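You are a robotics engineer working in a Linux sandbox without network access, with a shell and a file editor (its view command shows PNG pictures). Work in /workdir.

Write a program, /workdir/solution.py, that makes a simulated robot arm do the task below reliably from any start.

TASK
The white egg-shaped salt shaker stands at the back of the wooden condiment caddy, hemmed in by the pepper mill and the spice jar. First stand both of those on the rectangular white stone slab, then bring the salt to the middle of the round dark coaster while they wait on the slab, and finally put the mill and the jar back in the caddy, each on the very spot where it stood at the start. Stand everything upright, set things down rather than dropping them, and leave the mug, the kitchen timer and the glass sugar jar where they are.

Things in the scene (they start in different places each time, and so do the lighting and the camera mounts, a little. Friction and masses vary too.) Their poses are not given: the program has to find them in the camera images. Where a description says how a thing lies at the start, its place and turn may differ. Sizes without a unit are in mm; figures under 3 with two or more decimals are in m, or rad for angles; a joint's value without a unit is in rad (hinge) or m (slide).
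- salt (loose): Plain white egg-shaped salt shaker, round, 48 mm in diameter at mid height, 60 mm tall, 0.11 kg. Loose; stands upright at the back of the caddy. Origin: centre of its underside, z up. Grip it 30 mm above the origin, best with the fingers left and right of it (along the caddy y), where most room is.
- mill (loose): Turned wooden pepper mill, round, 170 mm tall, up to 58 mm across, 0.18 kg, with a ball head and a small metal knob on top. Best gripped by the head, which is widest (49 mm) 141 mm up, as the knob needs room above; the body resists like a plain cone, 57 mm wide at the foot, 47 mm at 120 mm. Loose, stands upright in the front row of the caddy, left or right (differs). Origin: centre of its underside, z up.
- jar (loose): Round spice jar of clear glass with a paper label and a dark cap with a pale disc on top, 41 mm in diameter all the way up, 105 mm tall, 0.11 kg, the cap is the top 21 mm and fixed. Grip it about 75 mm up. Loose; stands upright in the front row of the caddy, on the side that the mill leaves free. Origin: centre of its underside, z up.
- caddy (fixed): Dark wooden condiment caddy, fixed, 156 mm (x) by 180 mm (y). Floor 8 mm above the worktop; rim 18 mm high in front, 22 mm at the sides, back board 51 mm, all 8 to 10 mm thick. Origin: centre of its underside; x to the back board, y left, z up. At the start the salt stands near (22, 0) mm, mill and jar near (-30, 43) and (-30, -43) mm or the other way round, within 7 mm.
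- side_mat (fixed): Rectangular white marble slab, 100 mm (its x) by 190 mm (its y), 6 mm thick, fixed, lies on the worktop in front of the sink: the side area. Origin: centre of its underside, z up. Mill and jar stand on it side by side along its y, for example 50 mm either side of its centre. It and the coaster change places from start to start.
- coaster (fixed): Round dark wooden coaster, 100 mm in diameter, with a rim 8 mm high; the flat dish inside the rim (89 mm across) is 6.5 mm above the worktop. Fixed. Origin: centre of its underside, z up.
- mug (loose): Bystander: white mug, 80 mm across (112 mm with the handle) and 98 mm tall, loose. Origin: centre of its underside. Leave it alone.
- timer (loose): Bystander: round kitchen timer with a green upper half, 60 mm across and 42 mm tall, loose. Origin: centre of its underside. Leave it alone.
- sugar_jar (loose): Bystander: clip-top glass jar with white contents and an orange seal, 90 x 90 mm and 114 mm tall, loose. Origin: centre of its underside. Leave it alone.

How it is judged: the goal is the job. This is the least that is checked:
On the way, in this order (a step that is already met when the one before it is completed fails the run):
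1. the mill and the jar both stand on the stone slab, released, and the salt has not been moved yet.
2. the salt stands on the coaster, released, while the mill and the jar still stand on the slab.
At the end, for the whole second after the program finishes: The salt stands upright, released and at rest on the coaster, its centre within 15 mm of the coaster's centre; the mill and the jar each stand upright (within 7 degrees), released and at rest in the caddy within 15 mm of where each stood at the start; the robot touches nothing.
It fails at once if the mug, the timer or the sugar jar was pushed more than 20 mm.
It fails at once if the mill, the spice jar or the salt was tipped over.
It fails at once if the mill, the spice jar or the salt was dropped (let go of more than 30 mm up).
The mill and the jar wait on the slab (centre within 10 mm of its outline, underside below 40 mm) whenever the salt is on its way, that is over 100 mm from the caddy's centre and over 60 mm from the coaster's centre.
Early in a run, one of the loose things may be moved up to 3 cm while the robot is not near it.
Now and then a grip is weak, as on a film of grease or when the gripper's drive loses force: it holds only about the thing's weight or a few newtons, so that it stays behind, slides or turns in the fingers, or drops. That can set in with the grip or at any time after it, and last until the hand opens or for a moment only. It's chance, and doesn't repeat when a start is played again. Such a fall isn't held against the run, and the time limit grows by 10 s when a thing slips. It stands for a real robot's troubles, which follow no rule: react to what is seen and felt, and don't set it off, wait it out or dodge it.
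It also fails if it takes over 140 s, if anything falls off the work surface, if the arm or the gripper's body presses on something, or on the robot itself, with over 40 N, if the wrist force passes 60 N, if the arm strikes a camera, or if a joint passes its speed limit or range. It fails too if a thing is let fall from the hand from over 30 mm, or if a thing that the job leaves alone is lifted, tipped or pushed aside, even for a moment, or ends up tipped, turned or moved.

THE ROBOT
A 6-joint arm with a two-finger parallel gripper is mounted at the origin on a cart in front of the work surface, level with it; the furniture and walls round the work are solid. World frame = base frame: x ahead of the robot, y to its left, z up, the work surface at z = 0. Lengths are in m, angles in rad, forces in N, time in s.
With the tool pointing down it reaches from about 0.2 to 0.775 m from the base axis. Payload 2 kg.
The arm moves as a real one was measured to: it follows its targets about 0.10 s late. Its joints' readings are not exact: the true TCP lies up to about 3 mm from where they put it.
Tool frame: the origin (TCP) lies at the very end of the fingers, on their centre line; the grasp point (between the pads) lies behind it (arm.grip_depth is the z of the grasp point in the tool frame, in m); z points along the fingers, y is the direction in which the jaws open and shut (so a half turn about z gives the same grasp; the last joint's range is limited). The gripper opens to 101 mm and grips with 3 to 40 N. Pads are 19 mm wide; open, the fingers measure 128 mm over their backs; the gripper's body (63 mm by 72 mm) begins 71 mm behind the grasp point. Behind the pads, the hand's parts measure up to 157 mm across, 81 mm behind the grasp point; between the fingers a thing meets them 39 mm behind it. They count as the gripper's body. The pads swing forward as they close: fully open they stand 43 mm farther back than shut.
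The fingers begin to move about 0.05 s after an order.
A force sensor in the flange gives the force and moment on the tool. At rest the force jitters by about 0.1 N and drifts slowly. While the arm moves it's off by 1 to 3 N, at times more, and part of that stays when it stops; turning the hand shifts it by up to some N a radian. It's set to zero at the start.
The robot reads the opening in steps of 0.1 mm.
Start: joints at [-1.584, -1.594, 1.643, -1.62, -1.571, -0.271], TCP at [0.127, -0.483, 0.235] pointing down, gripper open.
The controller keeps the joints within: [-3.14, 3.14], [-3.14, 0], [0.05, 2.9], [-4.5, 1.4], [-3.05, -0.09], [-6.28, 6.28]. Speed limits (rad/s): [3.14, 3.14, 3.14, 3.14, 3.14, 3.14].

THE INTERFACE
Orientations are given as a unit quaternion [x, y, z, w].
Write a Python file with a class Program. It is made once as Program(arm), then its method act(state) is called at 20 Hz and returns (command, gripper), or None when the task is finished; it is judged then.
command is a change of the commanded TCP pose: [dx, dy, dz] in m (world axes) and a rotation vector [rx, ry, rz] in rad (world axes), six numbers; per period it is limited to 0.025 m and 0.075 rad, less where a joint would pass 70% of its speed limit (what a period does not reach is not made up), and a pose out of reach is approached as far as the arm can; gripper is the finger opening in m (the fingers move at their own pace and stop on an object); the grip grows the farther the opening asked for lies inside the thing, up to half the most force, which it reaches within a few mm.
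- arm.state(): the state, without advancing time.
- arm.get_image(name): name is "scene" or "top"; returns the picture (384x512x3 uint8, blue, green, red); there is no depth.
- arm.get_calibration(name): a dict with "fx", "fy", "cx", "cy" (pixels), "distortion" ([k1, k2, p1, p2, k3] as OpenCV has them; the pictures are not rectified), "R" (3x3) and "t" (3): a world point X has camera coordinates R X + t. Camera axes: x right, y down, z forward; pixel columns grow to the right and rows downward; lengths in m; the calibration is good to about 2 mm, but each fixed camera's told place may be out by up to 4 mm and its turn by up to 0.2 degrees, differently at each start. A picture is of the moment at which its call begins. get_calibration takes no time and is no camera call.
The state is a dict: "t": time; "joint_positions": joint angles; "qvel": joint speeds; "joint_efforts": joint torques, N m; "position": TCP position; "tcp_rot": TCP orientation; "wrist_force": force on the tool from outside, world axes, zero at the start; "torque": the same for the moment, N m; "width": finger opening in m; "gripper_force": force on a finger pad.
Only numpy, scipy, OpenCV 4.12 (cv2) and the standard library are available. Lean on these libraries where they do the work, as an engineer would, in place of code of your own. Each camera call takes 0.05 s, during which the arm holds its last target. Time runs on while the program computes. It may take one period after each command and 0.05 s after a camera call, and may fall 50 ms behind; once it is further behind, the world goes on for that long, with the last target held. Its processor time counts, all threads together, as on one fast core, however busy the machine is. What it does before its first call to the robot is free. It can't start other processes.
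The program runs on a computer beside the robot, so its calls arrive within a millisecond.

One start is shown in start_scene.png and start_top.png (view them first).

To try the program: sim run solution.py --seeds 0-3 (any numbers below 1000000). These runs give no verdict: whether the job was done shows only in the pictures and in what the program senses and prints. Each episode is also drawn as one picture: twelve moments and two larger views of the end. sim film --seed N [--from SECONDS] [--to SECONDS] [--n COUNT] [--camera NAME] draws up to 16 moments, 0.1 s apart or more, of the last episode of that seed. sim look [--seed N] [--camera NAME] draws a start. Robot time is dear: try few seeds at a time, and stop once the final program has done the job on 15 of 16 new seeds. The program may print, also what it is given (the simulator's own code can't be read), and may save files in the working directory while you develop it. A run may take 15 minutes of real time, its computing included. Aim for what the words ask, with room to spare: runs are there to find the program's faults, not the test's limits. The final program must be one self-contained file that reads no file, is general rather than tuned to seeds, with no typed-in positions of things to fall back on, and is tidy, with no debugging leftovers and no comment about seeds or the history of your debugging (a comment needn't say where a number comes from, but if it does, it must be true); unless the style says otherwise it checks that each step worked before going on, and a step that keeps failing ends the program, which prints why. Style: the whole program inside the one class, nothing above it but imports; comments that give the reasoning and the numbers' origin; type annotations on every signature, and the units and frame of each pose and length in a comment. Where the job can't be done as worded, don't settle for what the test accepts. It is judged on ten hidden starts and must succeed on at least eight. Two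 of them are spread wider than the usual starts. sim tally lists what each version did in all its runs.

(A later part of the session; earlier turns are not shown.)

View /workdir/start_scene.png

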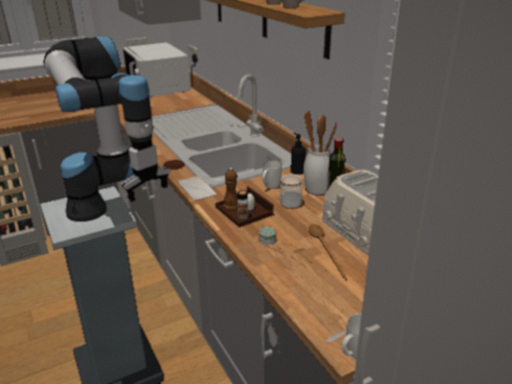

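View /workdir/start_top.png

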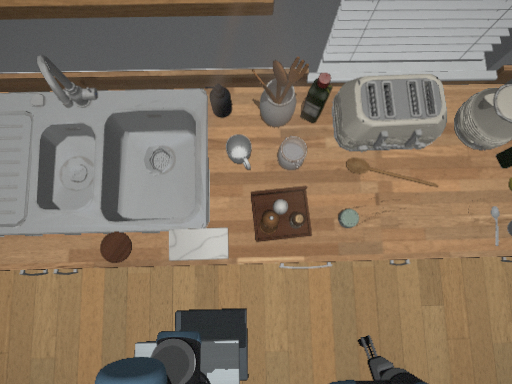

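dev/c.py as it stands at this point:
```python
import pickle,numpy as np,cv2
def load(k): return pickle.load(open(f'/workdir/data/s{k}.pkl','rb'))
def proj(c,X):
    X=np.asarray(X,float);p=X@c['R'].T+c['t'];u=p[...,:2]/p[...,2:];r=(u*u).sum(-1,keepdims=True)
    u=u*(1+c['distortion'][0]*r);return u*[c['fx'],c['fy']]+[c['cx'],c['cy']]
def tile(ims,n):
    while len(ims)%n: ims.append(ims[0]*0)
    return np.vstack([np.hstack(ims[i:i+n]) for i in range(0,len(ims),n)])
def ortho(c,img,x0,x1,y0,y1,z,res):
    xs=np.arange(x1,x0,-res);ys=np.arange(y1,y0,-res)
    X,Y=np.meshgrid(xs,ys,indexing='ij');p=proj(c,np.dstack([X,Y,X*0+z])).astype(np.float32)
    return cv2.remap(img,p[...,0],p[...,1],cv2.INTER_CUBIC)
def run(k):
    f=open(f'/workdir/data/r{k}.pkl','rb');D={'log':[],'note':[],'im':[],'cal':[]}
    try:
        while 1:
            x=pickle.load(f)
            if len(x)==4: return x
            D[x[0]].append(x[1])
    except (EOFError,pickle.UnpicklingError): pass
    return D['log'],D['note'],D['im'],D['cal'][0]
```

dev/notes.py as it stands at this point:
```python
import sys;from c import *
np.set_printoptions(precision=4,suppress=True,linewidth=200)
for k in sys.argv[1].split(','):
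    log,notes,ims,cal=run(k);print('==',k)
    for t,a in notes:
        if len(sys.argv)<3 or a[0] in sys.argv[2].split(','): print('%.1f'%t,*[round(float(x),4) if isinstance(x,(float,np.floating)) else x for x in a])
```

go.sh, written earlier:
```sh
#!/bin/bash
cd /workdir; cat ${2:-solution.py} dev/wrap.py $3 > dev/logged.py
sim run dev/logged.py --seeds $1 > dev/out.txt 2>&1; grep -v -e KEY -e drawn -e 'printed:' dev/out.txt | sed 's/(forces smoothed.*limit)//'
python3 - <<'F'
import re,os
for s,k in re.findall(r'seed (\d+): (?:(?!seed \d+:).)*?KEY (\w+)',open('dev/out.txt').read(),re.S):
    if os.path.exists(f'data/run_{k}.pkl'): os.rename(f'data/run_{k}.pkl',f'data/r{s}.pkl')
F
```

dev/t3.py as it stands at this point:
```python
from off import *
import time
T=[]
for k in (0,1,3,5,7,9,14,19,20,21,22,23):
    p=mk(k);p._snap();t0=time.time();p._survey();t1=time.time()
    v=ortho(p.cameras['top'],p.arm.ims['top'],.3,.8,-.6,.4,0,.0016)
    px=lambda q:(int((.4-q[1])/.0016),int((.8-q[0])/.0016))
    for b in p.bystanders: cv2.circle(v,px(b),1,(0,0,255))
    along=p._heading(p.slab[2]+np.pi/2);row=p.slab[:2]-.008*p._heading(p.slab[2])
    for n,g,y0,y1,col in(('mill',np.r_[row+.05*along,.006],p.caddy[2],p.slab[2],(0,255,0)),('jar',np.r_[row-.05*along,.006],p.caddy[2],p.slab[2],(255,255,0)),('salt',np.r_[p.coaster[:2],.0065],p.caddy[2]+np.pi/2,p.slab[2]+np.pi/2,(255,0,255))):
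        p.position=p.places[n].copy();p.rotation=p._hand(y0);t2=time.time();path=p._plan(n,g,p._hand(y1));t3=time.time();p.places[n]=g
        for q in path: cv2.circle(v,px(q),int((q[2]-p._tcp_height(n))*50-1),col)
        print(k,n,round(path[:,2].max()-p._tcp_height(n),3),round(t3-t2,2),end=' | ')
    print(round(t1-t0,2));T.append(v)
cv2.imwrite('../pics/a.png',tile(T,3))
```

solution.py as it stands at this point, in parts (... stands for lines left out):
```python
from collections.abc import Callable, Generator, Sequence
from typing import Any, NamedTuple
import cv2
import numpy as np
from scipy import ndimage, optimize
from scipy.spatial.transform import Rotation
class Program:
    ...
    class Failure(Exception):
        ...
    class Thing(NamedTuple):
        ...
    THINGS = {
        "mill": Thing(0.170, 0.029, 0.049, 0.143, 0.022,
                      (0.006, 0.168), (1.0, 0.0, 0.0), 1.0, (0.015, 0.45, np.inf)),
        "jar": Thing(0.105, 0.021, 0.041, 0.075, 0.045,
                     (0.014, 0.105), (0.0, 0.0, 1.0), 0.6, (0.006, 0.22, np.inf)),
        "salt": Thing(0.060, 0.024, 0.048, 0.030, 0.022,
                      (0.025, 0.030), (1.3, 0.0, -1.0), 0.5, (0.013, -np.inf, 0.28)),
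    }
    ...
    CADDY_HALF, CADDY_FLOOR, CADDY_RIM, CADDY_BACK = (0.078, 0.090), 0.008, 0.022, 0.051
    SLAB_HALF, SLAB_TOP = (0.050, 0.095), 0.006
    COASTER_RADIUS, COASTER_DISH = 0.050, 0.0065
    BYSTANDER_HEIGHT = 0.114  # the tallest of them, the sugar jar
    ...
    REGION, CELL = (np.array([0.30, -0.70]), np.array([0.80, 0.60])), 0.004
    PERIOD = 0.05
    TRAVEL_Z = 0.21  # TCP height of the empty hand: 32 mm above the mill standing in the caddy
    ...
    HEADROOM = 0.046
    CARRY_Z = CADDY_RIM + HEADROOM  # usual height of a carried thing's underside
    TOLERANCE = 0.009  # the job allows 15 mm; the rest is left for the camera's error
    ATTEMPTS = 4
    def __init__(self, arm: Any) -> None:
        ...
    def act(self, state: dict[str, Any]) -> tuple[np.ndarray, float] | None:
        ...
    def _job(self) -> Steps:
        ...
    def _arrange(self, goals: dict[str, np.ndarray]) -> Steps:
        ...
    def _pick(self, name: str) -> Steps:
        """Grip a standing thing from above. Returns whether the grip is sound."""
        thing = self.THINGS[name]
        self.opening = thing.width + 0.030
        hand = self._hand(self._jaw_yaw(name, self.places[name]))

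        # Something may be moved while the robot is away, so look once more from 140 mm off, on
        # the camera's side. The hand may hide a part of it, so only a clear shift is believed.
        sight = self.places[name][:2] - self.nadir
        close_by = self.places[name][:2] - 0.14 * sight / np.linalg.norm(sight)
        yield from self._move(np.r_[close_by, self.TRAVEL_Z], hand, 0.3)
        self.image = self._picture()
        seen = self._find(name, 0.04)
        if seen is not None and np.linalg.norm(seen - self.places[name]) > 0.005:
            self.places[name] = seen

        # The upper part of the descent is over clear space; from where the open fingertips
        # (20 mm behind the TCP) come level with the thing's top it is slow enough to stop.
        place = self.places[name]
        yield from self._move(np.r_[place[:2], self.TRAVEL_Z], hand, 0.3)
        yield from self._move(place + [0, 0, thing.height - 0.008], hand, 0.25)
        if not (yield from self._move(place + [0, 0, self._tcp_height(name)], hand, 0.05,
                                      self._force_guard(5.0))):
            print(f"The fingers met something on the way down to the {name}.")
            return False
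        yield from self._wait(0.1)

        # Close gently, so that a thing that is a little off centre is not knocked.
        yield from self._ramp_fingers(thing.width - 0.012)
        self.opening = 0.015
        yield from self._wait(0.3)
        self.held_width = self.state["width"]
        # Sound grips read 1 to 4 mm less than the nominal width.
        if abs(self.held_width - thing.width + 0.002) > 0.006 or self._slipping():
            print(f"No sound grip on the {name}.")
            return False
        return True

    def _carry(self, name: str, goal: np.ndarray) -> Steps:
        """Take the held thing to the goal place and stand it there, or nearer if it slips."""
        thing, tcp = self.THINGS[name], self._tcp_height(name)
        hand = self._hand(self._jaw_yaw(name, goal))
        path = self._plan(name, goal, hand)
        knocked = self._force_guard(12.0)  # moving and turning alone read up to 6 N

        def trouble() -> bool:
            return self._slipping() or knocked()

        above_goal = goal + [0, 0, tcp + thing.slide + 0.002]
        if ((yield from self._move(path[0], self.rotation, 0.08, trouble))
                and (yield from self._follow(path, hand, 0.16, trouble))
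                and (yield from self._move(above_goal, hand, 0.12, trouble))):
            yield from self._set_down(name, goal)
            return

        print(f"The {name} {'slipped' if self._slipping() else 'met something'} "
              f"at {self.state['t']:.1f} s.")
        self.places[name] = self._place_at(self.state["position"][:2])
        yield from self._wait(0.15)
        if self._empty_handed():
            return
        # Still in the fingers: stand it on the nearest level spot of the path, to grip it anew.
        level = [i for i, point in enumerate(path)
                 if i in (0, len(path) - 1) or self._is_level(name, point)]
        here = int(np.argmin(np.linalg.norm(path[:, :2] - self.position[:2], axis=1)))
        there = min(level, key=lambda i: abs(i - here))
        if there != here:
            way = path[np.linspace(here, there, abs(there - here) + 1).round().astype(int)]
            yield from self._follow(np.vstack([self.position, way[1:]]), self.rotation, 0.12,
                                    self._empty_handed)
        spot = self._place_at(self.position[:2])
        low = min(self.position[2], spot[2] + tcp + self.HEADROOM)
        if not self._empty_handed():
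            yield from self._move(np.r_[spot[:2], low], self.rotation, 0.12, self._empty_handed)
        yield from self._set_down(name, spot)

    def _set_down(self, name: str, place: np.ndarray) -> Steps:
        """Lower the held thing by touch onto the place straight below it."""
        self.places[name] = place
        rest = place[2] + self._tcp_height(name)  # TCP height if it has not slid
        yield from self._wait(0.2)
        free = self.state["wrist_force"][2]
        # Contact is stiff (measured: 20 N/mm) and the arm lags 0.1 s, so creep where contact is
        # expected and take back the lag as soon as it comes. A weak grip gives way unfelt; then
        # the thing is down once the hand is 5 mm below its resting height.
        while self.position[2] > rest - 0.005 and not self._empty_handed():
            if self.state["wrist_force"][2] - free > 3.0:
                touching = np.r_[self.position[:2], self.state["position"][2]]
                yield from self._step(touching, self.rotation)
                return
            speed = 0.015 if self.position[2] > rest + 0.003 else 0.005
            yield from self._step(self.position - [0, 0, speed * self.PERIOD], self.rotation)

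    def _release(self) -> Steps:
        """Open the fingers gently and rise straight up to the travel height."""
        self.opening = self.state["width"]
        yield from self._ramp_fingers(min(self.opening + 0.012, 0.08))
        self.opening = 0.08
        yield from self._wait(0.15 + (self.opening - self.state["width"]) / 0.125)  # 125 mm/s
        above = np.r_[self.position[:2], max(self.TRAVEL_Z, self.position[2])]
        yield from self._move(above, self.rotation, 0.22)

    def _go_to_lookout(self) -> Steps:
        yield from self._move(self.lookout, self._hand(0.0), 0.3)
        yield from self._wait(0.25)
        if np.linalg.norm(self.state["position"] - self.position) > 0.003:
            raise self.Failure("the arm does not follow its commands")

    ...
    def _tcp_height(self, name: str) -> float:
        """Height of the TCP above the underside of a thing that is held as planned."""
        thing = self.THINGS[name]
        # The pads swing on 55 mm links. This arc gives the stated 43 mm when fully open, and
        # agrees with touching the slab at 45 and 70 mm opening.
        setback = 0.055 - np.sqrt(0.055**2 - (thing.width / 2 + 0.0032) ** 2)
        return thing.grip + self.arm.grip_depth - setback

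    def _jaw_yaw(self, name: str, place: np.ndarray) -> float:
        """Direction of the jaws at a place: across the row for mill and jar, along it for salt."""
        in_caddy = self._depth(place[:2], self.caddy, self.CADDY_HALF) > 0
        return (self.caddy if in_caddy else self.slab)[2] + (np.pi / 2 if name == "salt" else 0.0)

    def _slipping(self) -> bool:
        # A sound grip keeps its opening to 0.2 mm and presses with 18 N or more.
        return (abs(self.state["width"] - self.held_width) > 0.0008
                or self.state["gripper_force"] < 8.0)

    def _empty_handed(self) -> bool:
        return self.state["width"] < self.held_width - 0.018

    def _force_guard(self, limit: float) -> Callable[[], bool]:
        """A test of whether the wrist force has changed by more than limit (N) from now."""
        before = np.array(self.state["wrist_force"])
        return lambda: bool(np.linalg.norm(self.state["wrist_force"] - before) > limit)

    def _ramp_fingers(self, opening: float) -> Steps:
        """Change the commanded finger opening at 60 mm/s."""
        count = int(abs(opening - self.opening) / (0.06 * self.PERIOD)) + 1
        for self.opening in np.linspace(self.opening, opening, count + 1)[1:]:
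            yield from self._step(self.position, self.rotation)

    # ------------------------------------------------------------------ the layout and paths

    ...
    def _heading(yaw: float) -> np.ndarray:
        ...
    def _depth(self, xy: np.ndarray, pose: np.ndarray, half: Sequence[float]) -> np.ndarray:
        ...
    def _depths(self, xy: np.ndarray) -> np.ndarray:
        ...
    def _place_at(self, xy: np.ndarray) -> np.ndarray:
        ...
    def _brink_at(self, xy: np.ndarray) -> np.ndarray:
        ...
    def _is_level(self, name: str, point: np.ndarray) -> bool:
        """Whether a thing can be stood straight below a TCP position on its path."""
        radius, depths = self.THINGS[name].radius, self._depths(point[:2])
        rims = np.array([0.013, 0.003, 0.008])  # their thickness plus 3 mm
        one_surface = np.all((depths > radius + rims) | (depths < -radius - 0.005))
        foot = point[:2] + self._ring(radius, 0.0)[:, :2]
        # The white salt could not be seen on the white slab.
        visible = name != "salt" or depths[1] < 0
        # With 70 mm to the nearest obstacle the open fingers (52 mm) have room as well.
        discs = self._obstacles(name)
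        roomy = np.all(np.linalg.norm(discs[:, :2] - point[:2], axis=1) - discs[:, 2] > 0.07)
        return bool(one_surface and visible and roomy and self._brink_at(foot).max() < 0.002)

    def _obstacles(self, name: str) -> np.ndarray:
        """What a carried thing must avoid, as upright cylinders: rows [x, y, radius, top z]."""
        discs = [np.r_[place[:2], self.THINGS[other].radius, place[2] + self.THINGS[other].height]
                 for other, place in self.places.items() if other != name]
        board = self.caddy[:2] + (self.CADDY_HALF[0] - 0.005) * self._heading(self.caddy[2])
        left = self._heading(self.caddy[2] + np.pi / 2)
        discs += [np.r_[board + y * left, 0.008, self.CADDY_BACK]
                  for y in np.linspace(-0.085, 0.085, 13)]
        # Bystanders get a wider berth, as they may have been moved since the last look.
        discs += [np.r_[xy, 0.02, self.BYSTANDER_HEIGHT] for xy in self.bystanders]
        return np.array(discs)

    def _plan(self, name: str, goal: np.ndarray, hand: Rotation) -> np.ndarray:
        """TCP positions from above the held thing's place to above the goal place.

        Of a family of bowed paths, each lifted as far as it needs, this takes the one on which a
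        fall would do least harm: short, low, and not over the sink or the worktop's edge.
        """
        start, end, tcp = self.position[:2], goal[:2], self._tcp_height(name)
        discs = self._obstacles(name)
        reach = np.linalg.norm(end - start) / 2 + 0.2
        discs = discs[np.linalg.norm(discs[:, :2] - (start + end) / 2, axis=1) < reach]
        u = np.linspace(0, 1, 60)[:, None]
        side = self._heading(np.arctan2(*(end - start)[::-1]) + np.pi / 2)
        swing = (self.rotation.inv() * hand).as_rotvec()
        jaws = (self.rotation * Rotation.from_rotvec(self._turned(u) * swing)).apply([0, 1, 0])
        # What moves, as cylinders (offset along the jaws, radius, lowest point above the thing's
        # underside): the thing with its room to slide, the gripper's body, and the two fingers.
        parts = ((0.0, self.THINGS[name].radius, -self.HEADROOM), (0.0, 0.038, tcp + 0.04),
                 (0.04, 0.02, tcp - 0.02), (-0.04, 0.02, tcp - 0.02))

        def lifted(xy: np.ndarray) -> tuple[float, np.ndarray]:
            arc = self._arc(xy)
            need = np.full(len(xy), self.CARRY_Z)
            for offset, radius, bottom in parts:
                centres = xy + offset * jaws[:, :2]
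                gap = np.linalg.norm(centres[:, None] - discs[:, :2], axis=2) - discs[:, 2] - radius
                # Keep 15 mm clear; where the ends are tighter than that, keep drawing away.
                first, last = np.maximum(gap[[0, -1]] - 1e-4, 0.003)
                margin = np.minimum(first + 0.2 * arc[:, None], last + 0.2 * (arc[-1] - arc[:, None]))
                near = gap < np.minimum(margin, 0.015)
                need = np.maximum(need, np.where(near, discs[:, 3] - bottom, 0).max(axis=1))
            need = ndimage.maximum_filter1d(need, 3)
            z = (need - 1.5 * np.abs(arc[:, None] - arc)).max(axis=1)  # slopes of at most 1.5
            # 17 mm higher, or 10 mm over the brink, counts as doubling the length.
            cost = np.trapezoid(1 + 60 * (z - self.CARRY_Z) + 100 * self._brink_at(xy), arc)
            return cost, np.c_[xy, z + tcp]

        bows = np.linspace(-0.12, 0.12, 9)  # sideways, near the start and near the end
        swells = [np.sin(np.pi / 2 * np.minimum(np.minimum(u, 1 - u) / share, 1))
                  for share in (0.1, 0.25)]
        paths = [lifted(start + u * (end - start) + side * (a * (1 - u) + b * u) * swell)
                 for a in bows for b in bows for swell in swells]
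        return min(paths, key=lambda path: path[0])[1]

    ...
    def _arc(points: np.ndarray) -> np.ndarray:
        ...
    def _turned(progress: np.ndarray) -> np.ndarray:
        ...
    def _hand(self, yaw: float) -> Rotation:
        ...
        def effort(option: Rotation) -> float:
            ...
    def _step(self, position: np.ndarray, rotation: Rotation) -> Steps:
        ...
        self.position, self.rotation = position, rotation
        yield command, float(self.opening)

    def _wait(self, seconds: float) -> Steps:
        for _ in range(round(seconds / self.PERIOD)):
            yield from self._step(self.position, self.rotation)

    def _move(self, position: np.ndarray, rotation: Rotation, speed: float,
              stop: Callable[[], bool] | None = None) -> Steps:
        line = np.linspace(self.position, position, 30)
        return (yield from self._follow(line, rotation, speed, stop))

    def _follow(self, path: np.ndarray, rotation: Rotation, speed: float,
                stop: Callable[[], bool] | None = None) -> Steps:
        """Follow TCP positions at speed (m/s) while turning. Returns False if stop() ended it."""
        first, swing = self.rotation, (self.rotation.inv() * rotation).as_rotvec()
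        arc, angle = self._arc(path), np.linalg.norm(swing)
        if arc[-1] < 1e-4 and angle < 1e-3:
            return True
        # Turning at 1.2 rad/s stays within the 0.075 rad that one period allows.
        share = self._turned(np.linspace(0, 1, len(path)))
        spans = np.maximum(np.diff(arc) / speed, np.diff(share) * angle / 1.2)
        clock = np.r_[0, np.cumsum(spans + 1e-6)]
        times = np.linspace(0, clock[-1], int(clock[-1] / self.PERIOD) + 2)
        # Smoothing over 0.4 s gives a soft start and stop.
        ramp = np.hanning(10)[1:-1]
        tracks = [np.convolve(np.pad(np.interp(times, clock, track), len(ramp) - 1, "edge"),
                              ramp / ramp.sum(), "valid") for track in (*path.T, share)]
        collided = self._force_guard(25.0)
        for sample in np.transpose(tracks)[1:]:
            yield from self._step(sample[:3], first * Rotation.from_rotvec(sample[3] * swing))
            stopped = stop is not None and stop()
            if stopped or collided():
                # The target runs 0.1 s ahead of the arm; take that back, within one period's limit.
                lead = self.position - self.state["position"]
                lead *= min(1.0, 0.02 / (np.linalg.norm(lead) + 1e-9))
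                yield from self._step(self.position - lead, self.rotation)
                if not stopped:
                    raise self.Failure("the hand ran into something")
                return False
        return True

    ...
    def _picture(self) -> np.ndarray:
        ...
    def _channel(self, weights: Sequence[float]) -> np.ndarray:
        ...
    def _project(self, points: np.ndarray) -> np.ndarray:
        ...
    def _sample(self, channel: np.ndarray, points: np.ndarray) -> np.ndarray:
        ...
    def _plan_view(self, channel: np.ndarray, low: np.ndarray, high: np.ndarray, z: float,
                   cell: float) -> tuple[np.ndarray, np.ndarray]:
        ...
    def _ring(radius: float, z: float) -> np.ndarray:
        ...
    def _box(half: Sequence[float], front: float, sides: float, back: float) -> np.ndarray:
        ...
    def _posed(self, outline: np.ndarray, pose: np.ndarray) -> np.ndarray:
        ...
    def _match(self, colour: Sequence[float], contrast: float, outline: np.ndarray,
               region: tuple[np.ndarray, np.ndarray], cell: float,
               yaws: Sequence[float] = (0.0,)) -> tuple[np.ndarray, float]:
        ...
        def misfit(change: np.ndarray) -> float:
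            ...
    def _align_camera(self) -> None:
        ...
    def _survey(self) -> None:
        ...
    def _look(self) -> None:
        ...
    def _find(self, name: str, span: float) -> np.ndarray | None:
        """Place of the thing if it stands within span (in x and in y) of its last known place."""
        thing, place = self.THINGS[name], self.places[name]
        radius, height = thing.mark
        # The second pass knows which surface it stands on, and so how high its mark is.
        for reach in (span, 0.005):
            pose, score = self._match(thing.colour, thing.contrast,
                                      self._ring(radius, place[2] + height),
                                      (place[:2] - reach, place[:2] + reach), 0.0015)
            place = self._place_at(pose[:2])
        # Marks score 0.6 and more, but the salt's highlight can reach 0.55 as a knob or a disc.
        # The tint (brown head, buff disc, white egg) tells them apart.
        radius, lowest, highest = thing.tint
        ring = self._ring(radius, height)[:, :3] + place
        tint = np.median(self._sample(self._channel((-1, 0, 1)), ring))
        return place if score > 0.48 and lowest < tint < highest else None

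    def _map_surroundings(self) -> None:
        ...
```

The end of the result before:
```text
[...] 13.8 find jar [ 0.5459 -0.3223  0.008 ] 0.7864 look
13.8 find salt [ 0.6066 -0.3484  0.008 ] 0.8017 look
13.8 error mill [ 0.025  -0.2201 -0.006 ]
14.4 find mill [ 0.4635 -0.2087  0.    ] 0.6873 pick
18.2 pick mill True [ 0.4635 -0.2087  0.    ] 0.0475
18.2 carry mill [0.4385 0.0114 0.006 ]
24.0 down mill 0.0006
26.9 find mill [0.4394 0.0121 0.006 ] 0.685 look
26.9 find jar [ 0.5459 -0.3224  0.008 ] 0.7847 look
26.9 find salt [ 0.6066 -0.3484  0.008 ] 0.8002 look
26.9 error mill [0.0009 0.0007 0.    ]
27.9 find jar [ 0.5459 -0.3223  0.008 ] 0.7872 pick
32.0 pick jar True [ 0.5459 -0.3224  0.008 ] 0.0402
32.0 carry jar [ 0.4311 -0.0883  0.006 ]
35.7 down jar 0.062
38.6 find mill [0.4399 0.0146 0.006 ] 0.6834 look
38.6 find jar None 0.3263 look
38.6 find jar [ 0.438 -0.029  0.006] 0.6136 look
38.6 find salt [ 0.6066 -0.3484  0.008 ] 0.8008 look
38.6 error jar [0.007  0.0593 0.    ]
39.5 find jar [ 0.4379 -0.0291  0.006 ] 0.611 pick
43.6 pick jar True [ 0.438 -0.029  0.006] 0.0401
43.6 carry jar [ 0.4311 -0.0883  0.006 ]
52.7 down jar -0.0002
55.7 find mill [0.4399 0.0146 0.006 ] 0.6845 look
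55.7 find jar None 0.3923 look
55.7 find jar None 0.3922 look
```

```bash
cd /workdir/dev; cat > looks.py <<'E'
from c import *
import sys
T=[]
for k in sys.argv[1].split(','):
    log,notes,ims,cal=run(k);L=[i for i in ims if i[3]=='look']
    for j in range(3,len(L),3):
        a=cv2.resize(L[j+1][2][165:275,70:350],None,fx=2.4,fy=2.4,interpolation=cv2.INTER_CUBIC);b=cv2.resize(L[j][2][135:245,150:280],None,fx=2.4,fy=2.4,interpolation=cv2.INTER_CUBIC)
        v=np.hstack([a,b]);cv2.putText(v,'%s t=%.1f'%(k,L[j][0]),(5,15),0,.5,(0,255,0));T.append(v)
cv2.imwrite('../pics/a.png',tile(T,2))
E
python3 looks.py 3; python3 - <<'E'
from c import *
np.set_printoptions(precision=1,suppress=True,linewidth=200)
log=run(3)[0]
for tag,s,p,o in log:
    if 34.7<s['t']<36: print(tag,round(s['t'],2),p*1000,s['position']*1000,s['wrist_force'],round(s['width']*1000,1),round(s['gripper_force'],1))
E
```

View /workdir/pics/a.png

```text
carry 34.74 [ 443.2 -113.1  122.6] [ 453.2 -133.3  122.6] [ 0.4 -0.8 -2.6] 40.2 19.1
carry 34.79 [ 439.9 -106.2  122.6] [ 449.7 -126.2  122.6] [ 0.4 -0.6 -2.2] 40.2 19.1
carry 34.84 [ 436.8 -100.   122.6] [ 446.2 -119.1  122.6] [-0.  -1.  -1.9] 40.2 19.1
carry 34.89 [434.3 -94.9 122.6] [ 442.8 -112.2  122.6] [ 1.4 -0.2 -1. ] 40.2 19.1
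carry 34.94 [432.6 -91.3 122.6] [ 439.6 -105.6  122.6] [ 0.9 -0.4 -1.4] 40.2 19.1
carry 34.99 [436.7 -99.8 122.6] [436.7 -99.8 122.6] [ 0.4 -0.2 -1. ] 45.1 0.0
carry 35.04 [436.7 -99.8 122.6] [434.7 -95.6 122.7] [-1.7  2.9 -1.6] 46.1 0.0
carry 35.09 [436.7 -99.8 122.6] [435.2 -96.4 122.8] [-0.3 -0.4 -0.3] 46.1 0.0
carry 35.14 [436.7 -99.8 122.6] [436.1 -98.3 122.9] [ 0.5 -1.2 -0.1] 46.1 0.0
carry 35.19 [436.8 -99.9 122.6] [436.5 -99.2 122.7] [ 0.3 -1.  -0.8] 46.1 0.0
carry 35.24 [ 437.  -100.3  122.6] [436.6 -99.6 122.7] [ 0.2 -0.6 -1.1] 46.1 0.0
carry 35.29 [ 437.3 -101.   122.6] [436.7 -99.8 122.6] [-0.3 -0.4 -0.6] 41.1 0.0
carry 35.34 [ 437.8 -102.   122.6] [ 436.9 -100.   122.6] [ 0.1 -0.1 -0.5] 34.8 0.0
carry 35.39 [ 438.3 -102.9  122.6] [ 437.1 -100.5  122.6] [-0.1 -0.1 -0.3] 28.4 0.0
carry 35.44 [ 437.4 -101.3  122.6] [ 437.4 -101.3  122.6] [-0.3 -0.  -0.5] 22.2 0.0
lower 35.49 [ 437.4 -101.3  122.6] [ 437.8 -102.   122.7] [-0.  -1.5  0. ] 16.0 0.0
lower 35.54 [ 437.4 -101.3  122.6] [ 437.7 -101.8  122.6] [-0.2 -0.5 -0.3] 15.0 0.0
lower 35.59 [ 437.4 -101.3  122.6] [ 437.6 -101.5  122.6] [ 0.5 -0.5 -0.5] 15.0 0.0
lower 35.64 [ 437.4 -101.3  122.6] [ 437.5 -101.4  122.6] [ 0.3 -0.6 -0.7] 15.0 0.0
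open 35.69 [ 437.4 -101.3  122.6] [ 437.4 -101.3  122.6] [ 0.5 -0.7 -0.2] 15.0 0.0
open 35.74 [ 437.4 -101.3  122.6] [ 437.4 -101.3  122.6] [ 0.7 -0.8 -0.7] 15.0 0.0
open 35.79 [ 437.4 -101.3  122.6] [ 437.4 -101.3  122.6] [ 0.8 -1.  -0.3] 17.2 0.0
open 35.84 [ 437.4 -101.3  122.6] [ 437.4 -101.3  122.7] [ 0.4 -0.9 -0.3] 19.7 0.0
open 35.89 [ 437.4 -101.3  122.6] [ 437.4 -101.3  122.7] [ 0.7 -1.  -0.3] 22.1 0.0
open 35.94 [ 437.4 -101.3  122.6] [ 437.4 -101.3  122.6] [ 0.6 -1.   0.2] 24.5 0.0
open 35.99 [ 437.4 -101.3  122.6] [ 437.4 -101.3  122.6] [ 0.4 -1.1 -0.4] 26.9 0.0
```

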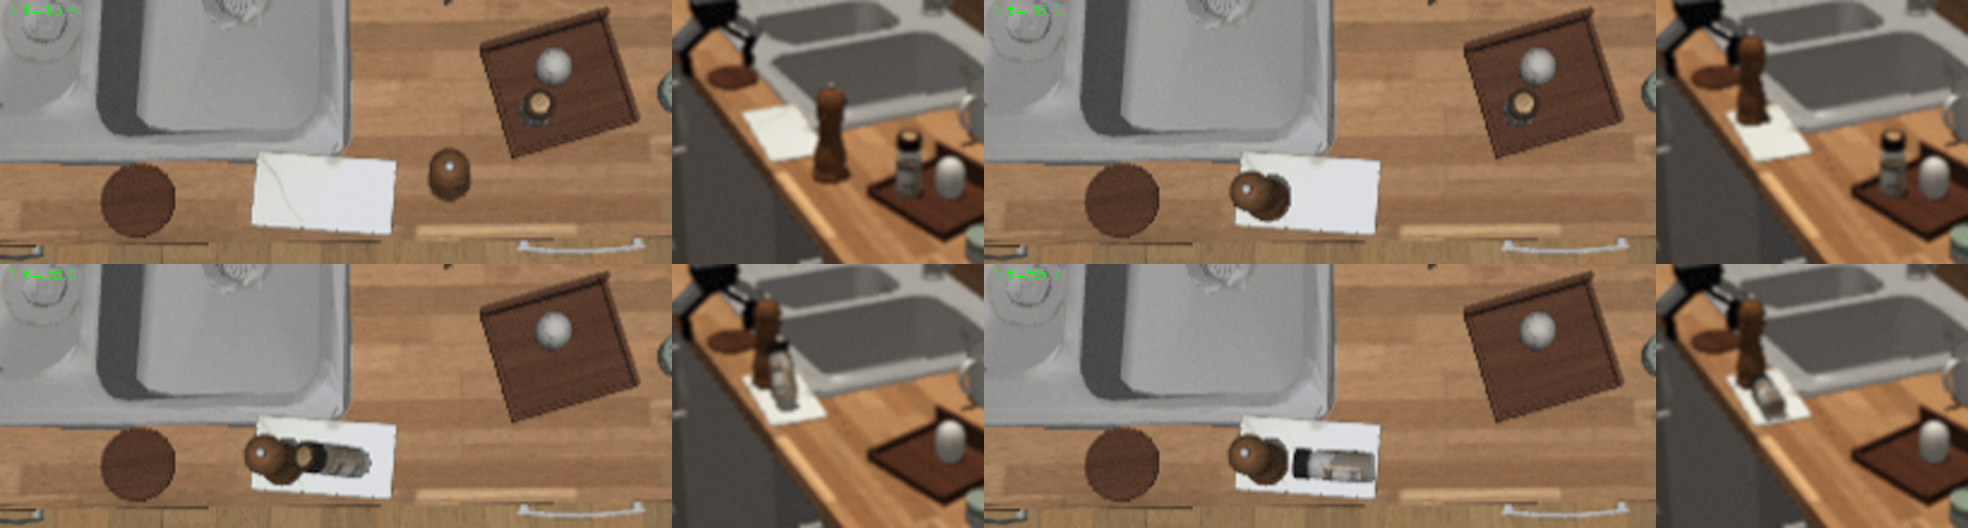

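```bash
cd /workdir; python3 - <<'E'
s=open('solution.py').read()
def rep(a,b):
    global s
    assert s.count(a)==1,a
    s=s.replace(a,b)
def between(a,b,new):
    global s
    i=s.index(a);j=s.index(b,i);s=s[:i]+new+s[j:]
between('        hand = self._hand(self._jaw_yaw(name, self.places[name]))','        yield from self._wait(0.1)\n','''        hand = self._hand(self._jaw_yaw(name, self.places[name]))

        # Something may be moved while the robot is away, so look once more from 140 mm off, on
        # the camera's side. The hand may hide a part of a thing, so only a clear shift is believed.
        sight = self.places[name][:2] - self.nadir
        close_by = self.places[name][:2] - 0.14 * sight / np.linalg.norm(sight)
        yield from self._travel(np.r_[close_by, self.TRAVEL_Z], hand)
        self.image = self._picture()
        for other, known in self.places.items():
            if np.linalg.norm(known - self.places[name]) < 0.15:
                seen = self._find(other, 0.04)
                if seen is not None and np.linalg.norm(seen - known) > 0.005:
                    print(f"The {other} has been moved.")
                    self.places[other] = seen

        # The upper part of the descent is through clear space; from where the open fingertips
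        # (15 to 20 mm behind the TCP) near the thing's top it is slow enough to stop on a touch.
        place = self.places[name]
        hand = self._hand(self._jaw_yaw(name, place))
        yield from self._travel(np.r_[place[:2], self.TRAVEL_Z], hand)
        yield from self._travel(place + [0, 0, thing.height - 0.008], hand)
        if not (yield from self._move(place + [0, 0, self._tcp_height(name)], hand, 0.05, 5.0)):
            print(f"The fingers met something on the way down to the {name}.")
            return False
''')
between('        knocked = self._force_guard(12.0)','            yield from self._set_down(name, goal)','''        above_goal = goal + [0, 0, tcp + thing.slide + 0.002]
        limit = 12.0  # N; moving and turning alone change the reading by up to 6 N
        if ((yield from self._move(path[0], self.rotation, 0.08, limit, self._slipping))
                and (yield from self._follow(path, hand, 0.15, limit, self._slipping))
                and (yield from self._move(above_goal, hand, 0.12, limit, self._slipping))):
''')
between('''        yield from self._wait(0.15)
        if self._empty_handed():''','    def _set_down','''        yield from self._wait(0.15)  # a thing that falls is out of the fingers by then
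        if self._empty_handed():
            return
        # Still in the fingers: stand it on the nearest level spot of the path, to grip it anew.
        here = int(np.argmin(np.linalg.norm(path[:, :2] - self.position[:2], axis=1)))
        there = next(i for i in sorted(range(len(path)), key=lambda i: abs(i - here))
                     if i in (0, len(path) - 1) or self._is_level(name, path[i]))
        if there != here:
            way = path[np.linspace(here, there, abs(there - here) + 1).round().astype(int)]
            way[0] = self.position
            if not (yield from self._follow(way, self.rotation, 0.12, limit, self._empty_handed)):
                if not self._empty_handed():
                    raise self.Failure(f"the {name} is caught on something")
        spot = self._place_at(self.position[:2])
        low = np.r_[spot[:2], min(self.position[2], spot[2] + tcp + self.HEADROOM)]
        yield from self._move(low, self.rotation, 0.12, limit, self._empty_handed)
        yield from self._set_down(name, spot)

''')
rep('yield from self._move(above, self.rotation, 0.22)','yield from self._travel(above, self.rotation)')
rep('yield from self._move(self.lookout, self._hand(0.0), 0.3)','yield from self._travel(self.lookout, self._hand(0.0))')
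between('    def _jaw_yaw','    def _slipping','''    def _jaw_yaw(self, name: str, place: np.ndarray) -> float:
        """Direction of the jaws for gripping or releasing a thing at a place.

        It is across the row for the mill and the jar and along it for the salt, unless the thing
        has come to stand where that leaves the open fingers too little room.
        """
        thing = self.THINGS[name]
        in_caddy = self._depth(place[:2], self.caddy, self.CADDY_HALF) > 0
        usual = (self.caddy if in_caddy else self.slab)[2] + (np.pi / 2 if name == "salt" else 0.0)
        discs = self._obstacles(name)
        discs = discs[discs[:, 3] > place[2] + self._tcp_height(name) + 0.005]
        finger = thing.width / 2 + 0.021  # from the centre line to the middle of an open finger

        def room(yaw: float) -> float:
            fingers = place[:2] + np.outer([-finger, finger], self._heading(yaw))
            gaps = np.linalg.norm(fingers[:, None] - discs[:, :2], axis=2) - discs[:, 2]
            return gaps.min(initial=0.02)  # 20 mm is enough, and of equals the first is taken

        return max(usual + np.radians([0, 30, -30, 60, -60, 90]), key=room)

''')
between('    def _force_guard','    def _ramp_fingers','')
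between('        board = self.caddy[:2]','        # Bystanders get','''        walls = self._box(np.subtract(self.CADDY_HALF, 0.005),
                          self.CADDY_RIM, self.CADDY_RIM, self.CADDY_BACK)
        discs += [np.r_[x, y, 0.007, top] for x, y, top, _, _ in self._posed(walls, self.caddy)]
''')
rep('''        discs = self._obstacles(name)
        reach = np.linalg.norm(end - start) / 2 + 0.2
''','''        discs = self._obstacles(name)
        discs = discs[discs[:, 3] > self.CADDY_RIM]  # the usual height clears the rest
        reach = np.linalg.norm(end - start) / 2 + 0.2
''')
between('''        # With 70 mm to the nearest''','''        return bool(one_surface''','''        # The open fingers reach out 52 mm, which matters where something is as high as they are.
        discs = self._obstacles(name)
        discs = discs[discs[:, 3] > self._tcp_height(name)]
        roomy = np.all(np.linalg.norm(discs[:, :2] - point[:2], axis=1) - discs[:, 2] > 0.055)
''')
between('    def _move(self','        first, swing =','''    def _travel(self, position: np.ndarray, rotation: Rotation) -> Steps:
        """Move the empty hand through space that should be free."""
        if not (yield from self._move(position, rotation, 0.28, 20.0)):
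            raise self.Failure("the hand ran into something")

    def _move(self, position: np.ndarray, rotation: Rotation, speed: float, limit: float,
              stop: Callable[[], bool] = lambda: False) -> Steps:
        """Follow a straight line to a TCP position."""
        line = np.linspace(self.position, position, 30)
        return (yield from self._follow(line, rotation, speed, limit, stop))

    def _follow(self, path: np.ndarray, rotation: Rotation, speed: float, limit: float,
                stop: Callable[[], bool]) -> Steps:
        """Follow TCP positions at speed (m/s) while turning the hand to rotation.

        Returns False if stop() or a change of the wrist force by over limit (N) ended it early.
        """
''')
between('        collided = self._force_guard(25.0)','        return True\n\n    # ------------------------------------------------------------------ vision','''        force = np.array(self.state["wrist_force"])
        for sample in np.transpose(tracks)[1:]:
            if stop():
                return False
            yield from self._step(sample[:3], first * Rotation.from_rotvec(sample[3] * swing))
            if np.linalg.norm(self.state["wrist_force"] - force) > limit:
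                # The target runs 0.1 s ahead of the arm; take that back, as far as a period allows.
                lead = self.position - self.state["position"]
                lead *= min(1.0, 0.024 / (np.linalg.norm(lead) + 1e-9))
                yield from self._step(self.position - lead, self.rotation)
                return False
''')
rep('score > 0.48 and','score > 0.53 and')
rep('Marks score 0.6 and more','Marks score about 0.6 and more')
open('solution.py','w').write(s)
E
cat > dev/inj2.py <<'E'
_L=Program
class Program(_L):
    # carry index -> (delay after the carry starts, duration, opening relative to the held width)
    PLANS=[{0:(0.,9,.0012),2:(2.2,.06,.0008),4:(0.,9,.002)},{0:(2.2,9,.0002),2:(0.,9,.0009),4:(2.2,.3,.006)}]
    n=-1;f0=None
    def _carry(s,n,g):
        F=s.PLANS[int(s.caddy[1]<-.3)]
        s.n+=1;s.f0=(s.state['t'],F[s.n],s.held_width) if s.n in F else None
        yield from super()._carry(n,g)
    def act(s,st):
        r=super().act(st)
        if r is not None and s.f0 and s.tag in('carry','lower'):
            t0,(d,T,o),w=s.f0
            if t0+d<=st['t']<t0+d+T: r=(r[0],w+o)
        return r
E
dev/go.sh 8 solution.py dev/inj2.py; dev/go.sh 12 solution.py dev/inj2.py; python3 dev/notes.py 8,12 pick,down,error; cd dev; python3 looks.py 8,12
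```

View /workdir/pics/a.png

```text
seed 8: ran (90.42 s, 1.02 s of it while the program computed)
  peaks : {'wrist_N': 5.93, 'joint_speed': 0.35}
    No sound grip on the salt.
    The salt slipped at 55.3 s.
    The jar slipped at 84.9 s.
    Stopped at 89.0 s: the jar is not seen standing near where it was left.
1 run
seed 12: ran (36.83 s, 0.53 s of it while the program computed)
  peaks : {'wrist_N': 4.68, 'joint_speed': 0.43}
    The mill slipped at 7.3 s.
    The jar slipped at 32.0 s.
    Stopped at 35.4 s: the jar is not seen standing near where it was left.
1 run
== 8
7.5 pick mill True [ 0.5504 -0.2957  0.008 ] 0.0476
15.8 down mill 0.0001
19.5 error mill [0.0023 0.0022 0.    ]
24.8 pick jar True [ 0.5526 -0.3785  0.008 ] 0.0402
34.5 down jar 0.0002
38.1 error jar [0.0006 0.0004 0.    ]
44.6 pick salt False [ 0.6011 -0.3264  0.008 ] 0.0466
48.7 error jar [0.0006 0.0004 0.    ]
55.2 pick salt True [ 0.6017 -0.3295  0.008 ] 0.0458
55.9 down salt -0.0
60.0 error salt [ 0.164  -0.3102  0.0015]
66.5 pick salt True [ 0.6023 -0.3322  0.008 ] 0.0458
73.1 down salt 0.0017
77.0 error salt [ 0.002  -0.0023  0.    ]
82.6 pick jar True [0.435  0.1632 0.006 ] 0.0402
85.6 down jar 0.068
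== 12
7.2 pick mill True [ 0.5131 -0.197   0.008 ] 0.0475
7.9 down mill -0.0001
10.6 error mill [ 0.0703 -0.2394  0.002 ]
15.4 pick mill True [ 0.5129 -0.197   0.008 ] 0.0475
21.4 down mill 0.0005
24.4 error mill [ 0.0017 -0.      0.    ]
29.7 pick jar True [ 0.5105 -0.2786  0.008 ] 0.0402
32.4 down jar 0.068
```

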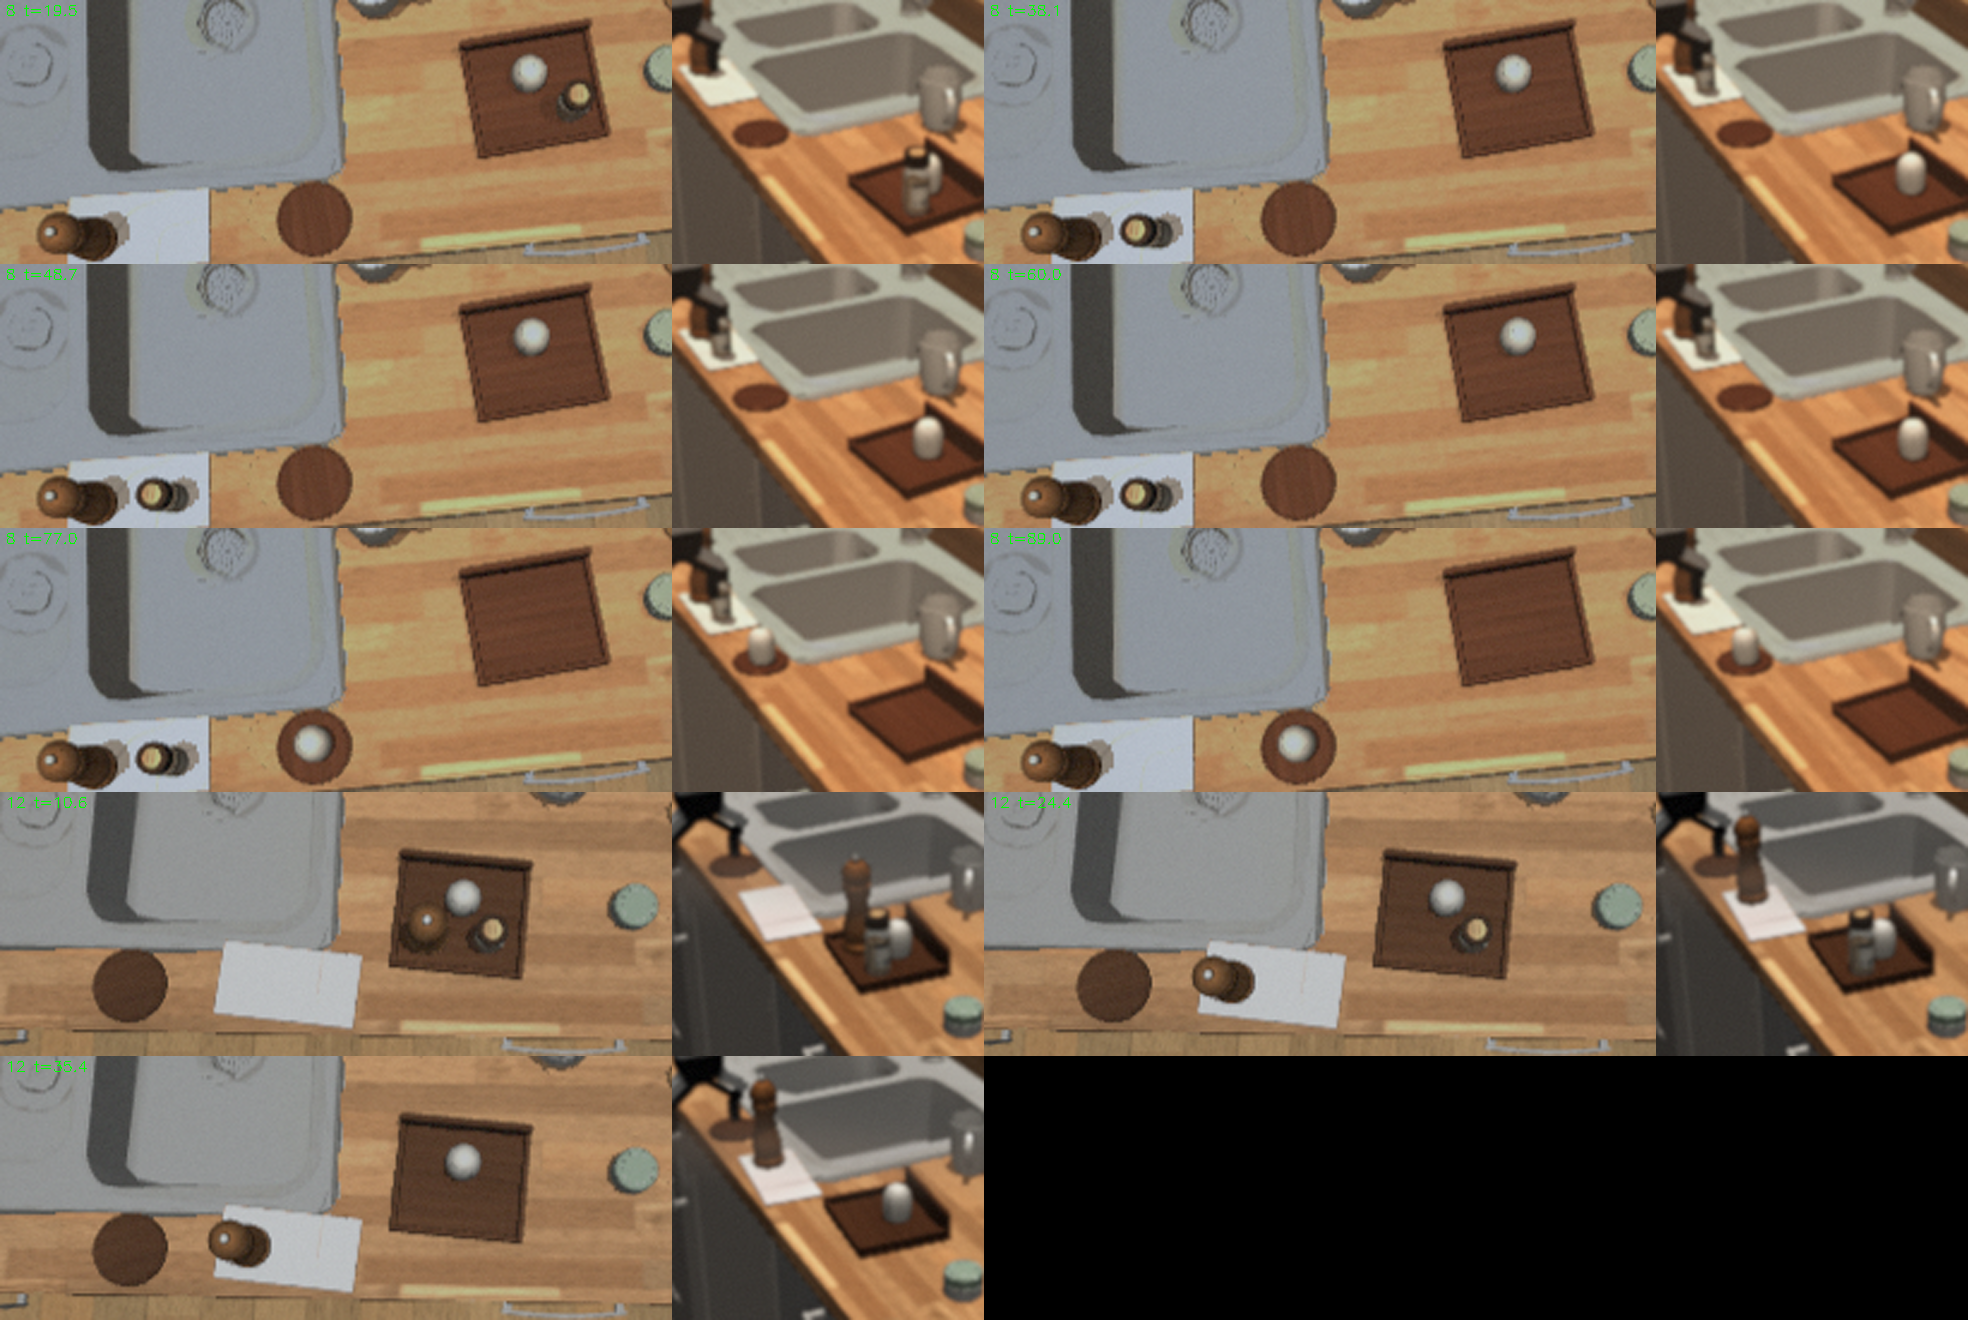

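```bash
cd /workdir; cat > dev/crop.py <<'E'
import cv2,glob,os,sys,numpy as np
f=max(glob.glob('/workdir/pics/part*'),key=os.path.getmtime);a=cv2.imread(f)
T=[cv2.resize(a[r*225+60:r*225+170,c*300+80:c*300+200],None,fx=2,fy=2,interpolation=cv2.INTER_CUBIC) for r in range(4) for c in range(4)]
cv2.imwrite(sys.argv[1],np.vstack([np.hstack(T[:8]),np.hstack(T[8:])]))
E
sim film --seed 12 --from 31.8 --to 33.3 --n 16 --camera scene; python3 dev/crop.py pics/a.png; sim film --seed 8 --from 84.7 --to 86.2 --n 16 --camera scene; python3 dev/crop.py pics/b.png; cd dev; python3 - <<'E'
from c import *
np.set_printoptions(precision=1,suppress=True,linewidth=200)
log=run(8)[0]
for tag,s,p,o in log:
    if 43.6<s['t']<44.9 or 9.6<s['t']<10.1: print(tag,round(s['t'],2),round(o*1000,1),s['wrist_force'],round(s['width']*1000,1),round(s['gripper_force'],1))
E
```

View /workdir/pics/a.png

View /workdir/pics/b.png

```text
picture: /workdir/pics/part_2_12.png
picture: /workdir/pics/part_3_8.png
carry 9.62 15.0 [-0.3  0.4 -1.8] 47.6 20.2
carry 9.67 15.0 [-0.3  0.  -2. ] 47.6 20.2
carry 9.72 15.0 [-1.   0.7 -1.1] 47.6 20.2
carry 9.77 15.0 [ 0.3  0.9 -1.2] 47.6 20.2
carry 9.82 15.0 [-0.5  0.8 -1.9] 47.6 20.2
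carry 9.87 15.0 [-1.   0.8 -2.4] 47.6 20.2
carry 9.92 15.0 [-0.3  1.5 -2.4] 47.6 20.2
carry 9.97 15.0 [-0.6  0.2 -2.2] 47.6 20.2
carry 10.02 15.0 [-0.6  0.8 -1.9] 47.6 20.2
carry 10.07 15.0 [-0.8  1.2 -1.3] 48.0 9.9
pick 43.61 72.0 [5.3 1.  0.1] 78.0 0.0
pick 43.66 69.0 [5.1 1.1 0.2] 75.2 0.0
pick 43.71 66.0 [ 5.2  1.1 -0.1] 72.1 0.0
pick 43.76 63.0 [ 5.4  1.3 -0.3] 69.2 0.0
pick 43.81 60.0 [5.2 1.1 0. ] 66.2 0.0
pick 43.86 57.0 [5.5 1.3 0.4] 63.2 0.0
pick 43.91 54.0 [5.  1.4 0.2] 60.1 0.0
pick 43.96 51.0 [ 5.2  0.8 -0.1] 57.1 0.0
pick 44.01 48.0 [4.9 1.2 0.1] 54.2 0.0
pick 44.06 45.0 [5.3 1.1 0.1] 51.2 0.0
pick 44.11 42.0 [5.3 1.3 0.1] 48.2 0.0
pick 44.16 39.0 [4.9 1.9 3. ] 45.9 16.5
pick 44.21 36.0 [4.8 2.2 3.3] 45.8 18.6
pick 44.26 15.0 [4.7 2.  3.5] 45.8 18.6
pick 44.31 15.0 [5.3 1.1 0. ] 46.0 14.4
pick 44.36 15.0 [ 5.4  1.3 -0.2] 46.5 5.1
pick 44.41 15.0 [ 5.2  1.7 -0.4] 46.6 4.3
pick 44.46 15.0 [ 5.   1.7 -0.5] 46.6 4.2
pick 44.51 15.0 [ 5.2  1.5 -0.3] 46.6 4.2
open 44.56 49.0 [ 5.4  1.6 -0.3] 46.6 4.2
open 44.61 51.4 [ 5.4  1.5 -0.1] 46.6 4.2
open 44.66 53.8 [ 5.4  1.8 -0.2] 48.8 0.0
open 44.71 56.2 [ 5.3  1.7 -0.1] 51.3 0.0
open 44.76 58.6 [ 5.5  1.8 -0.1] 53.6 0.0
open 44.81 80.0 [ 5.2  1.7 -0.4] 56.1 0.0
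open 44.86 80.0 [ 5.4  1.7 -0.1] 58.5 0.0
```

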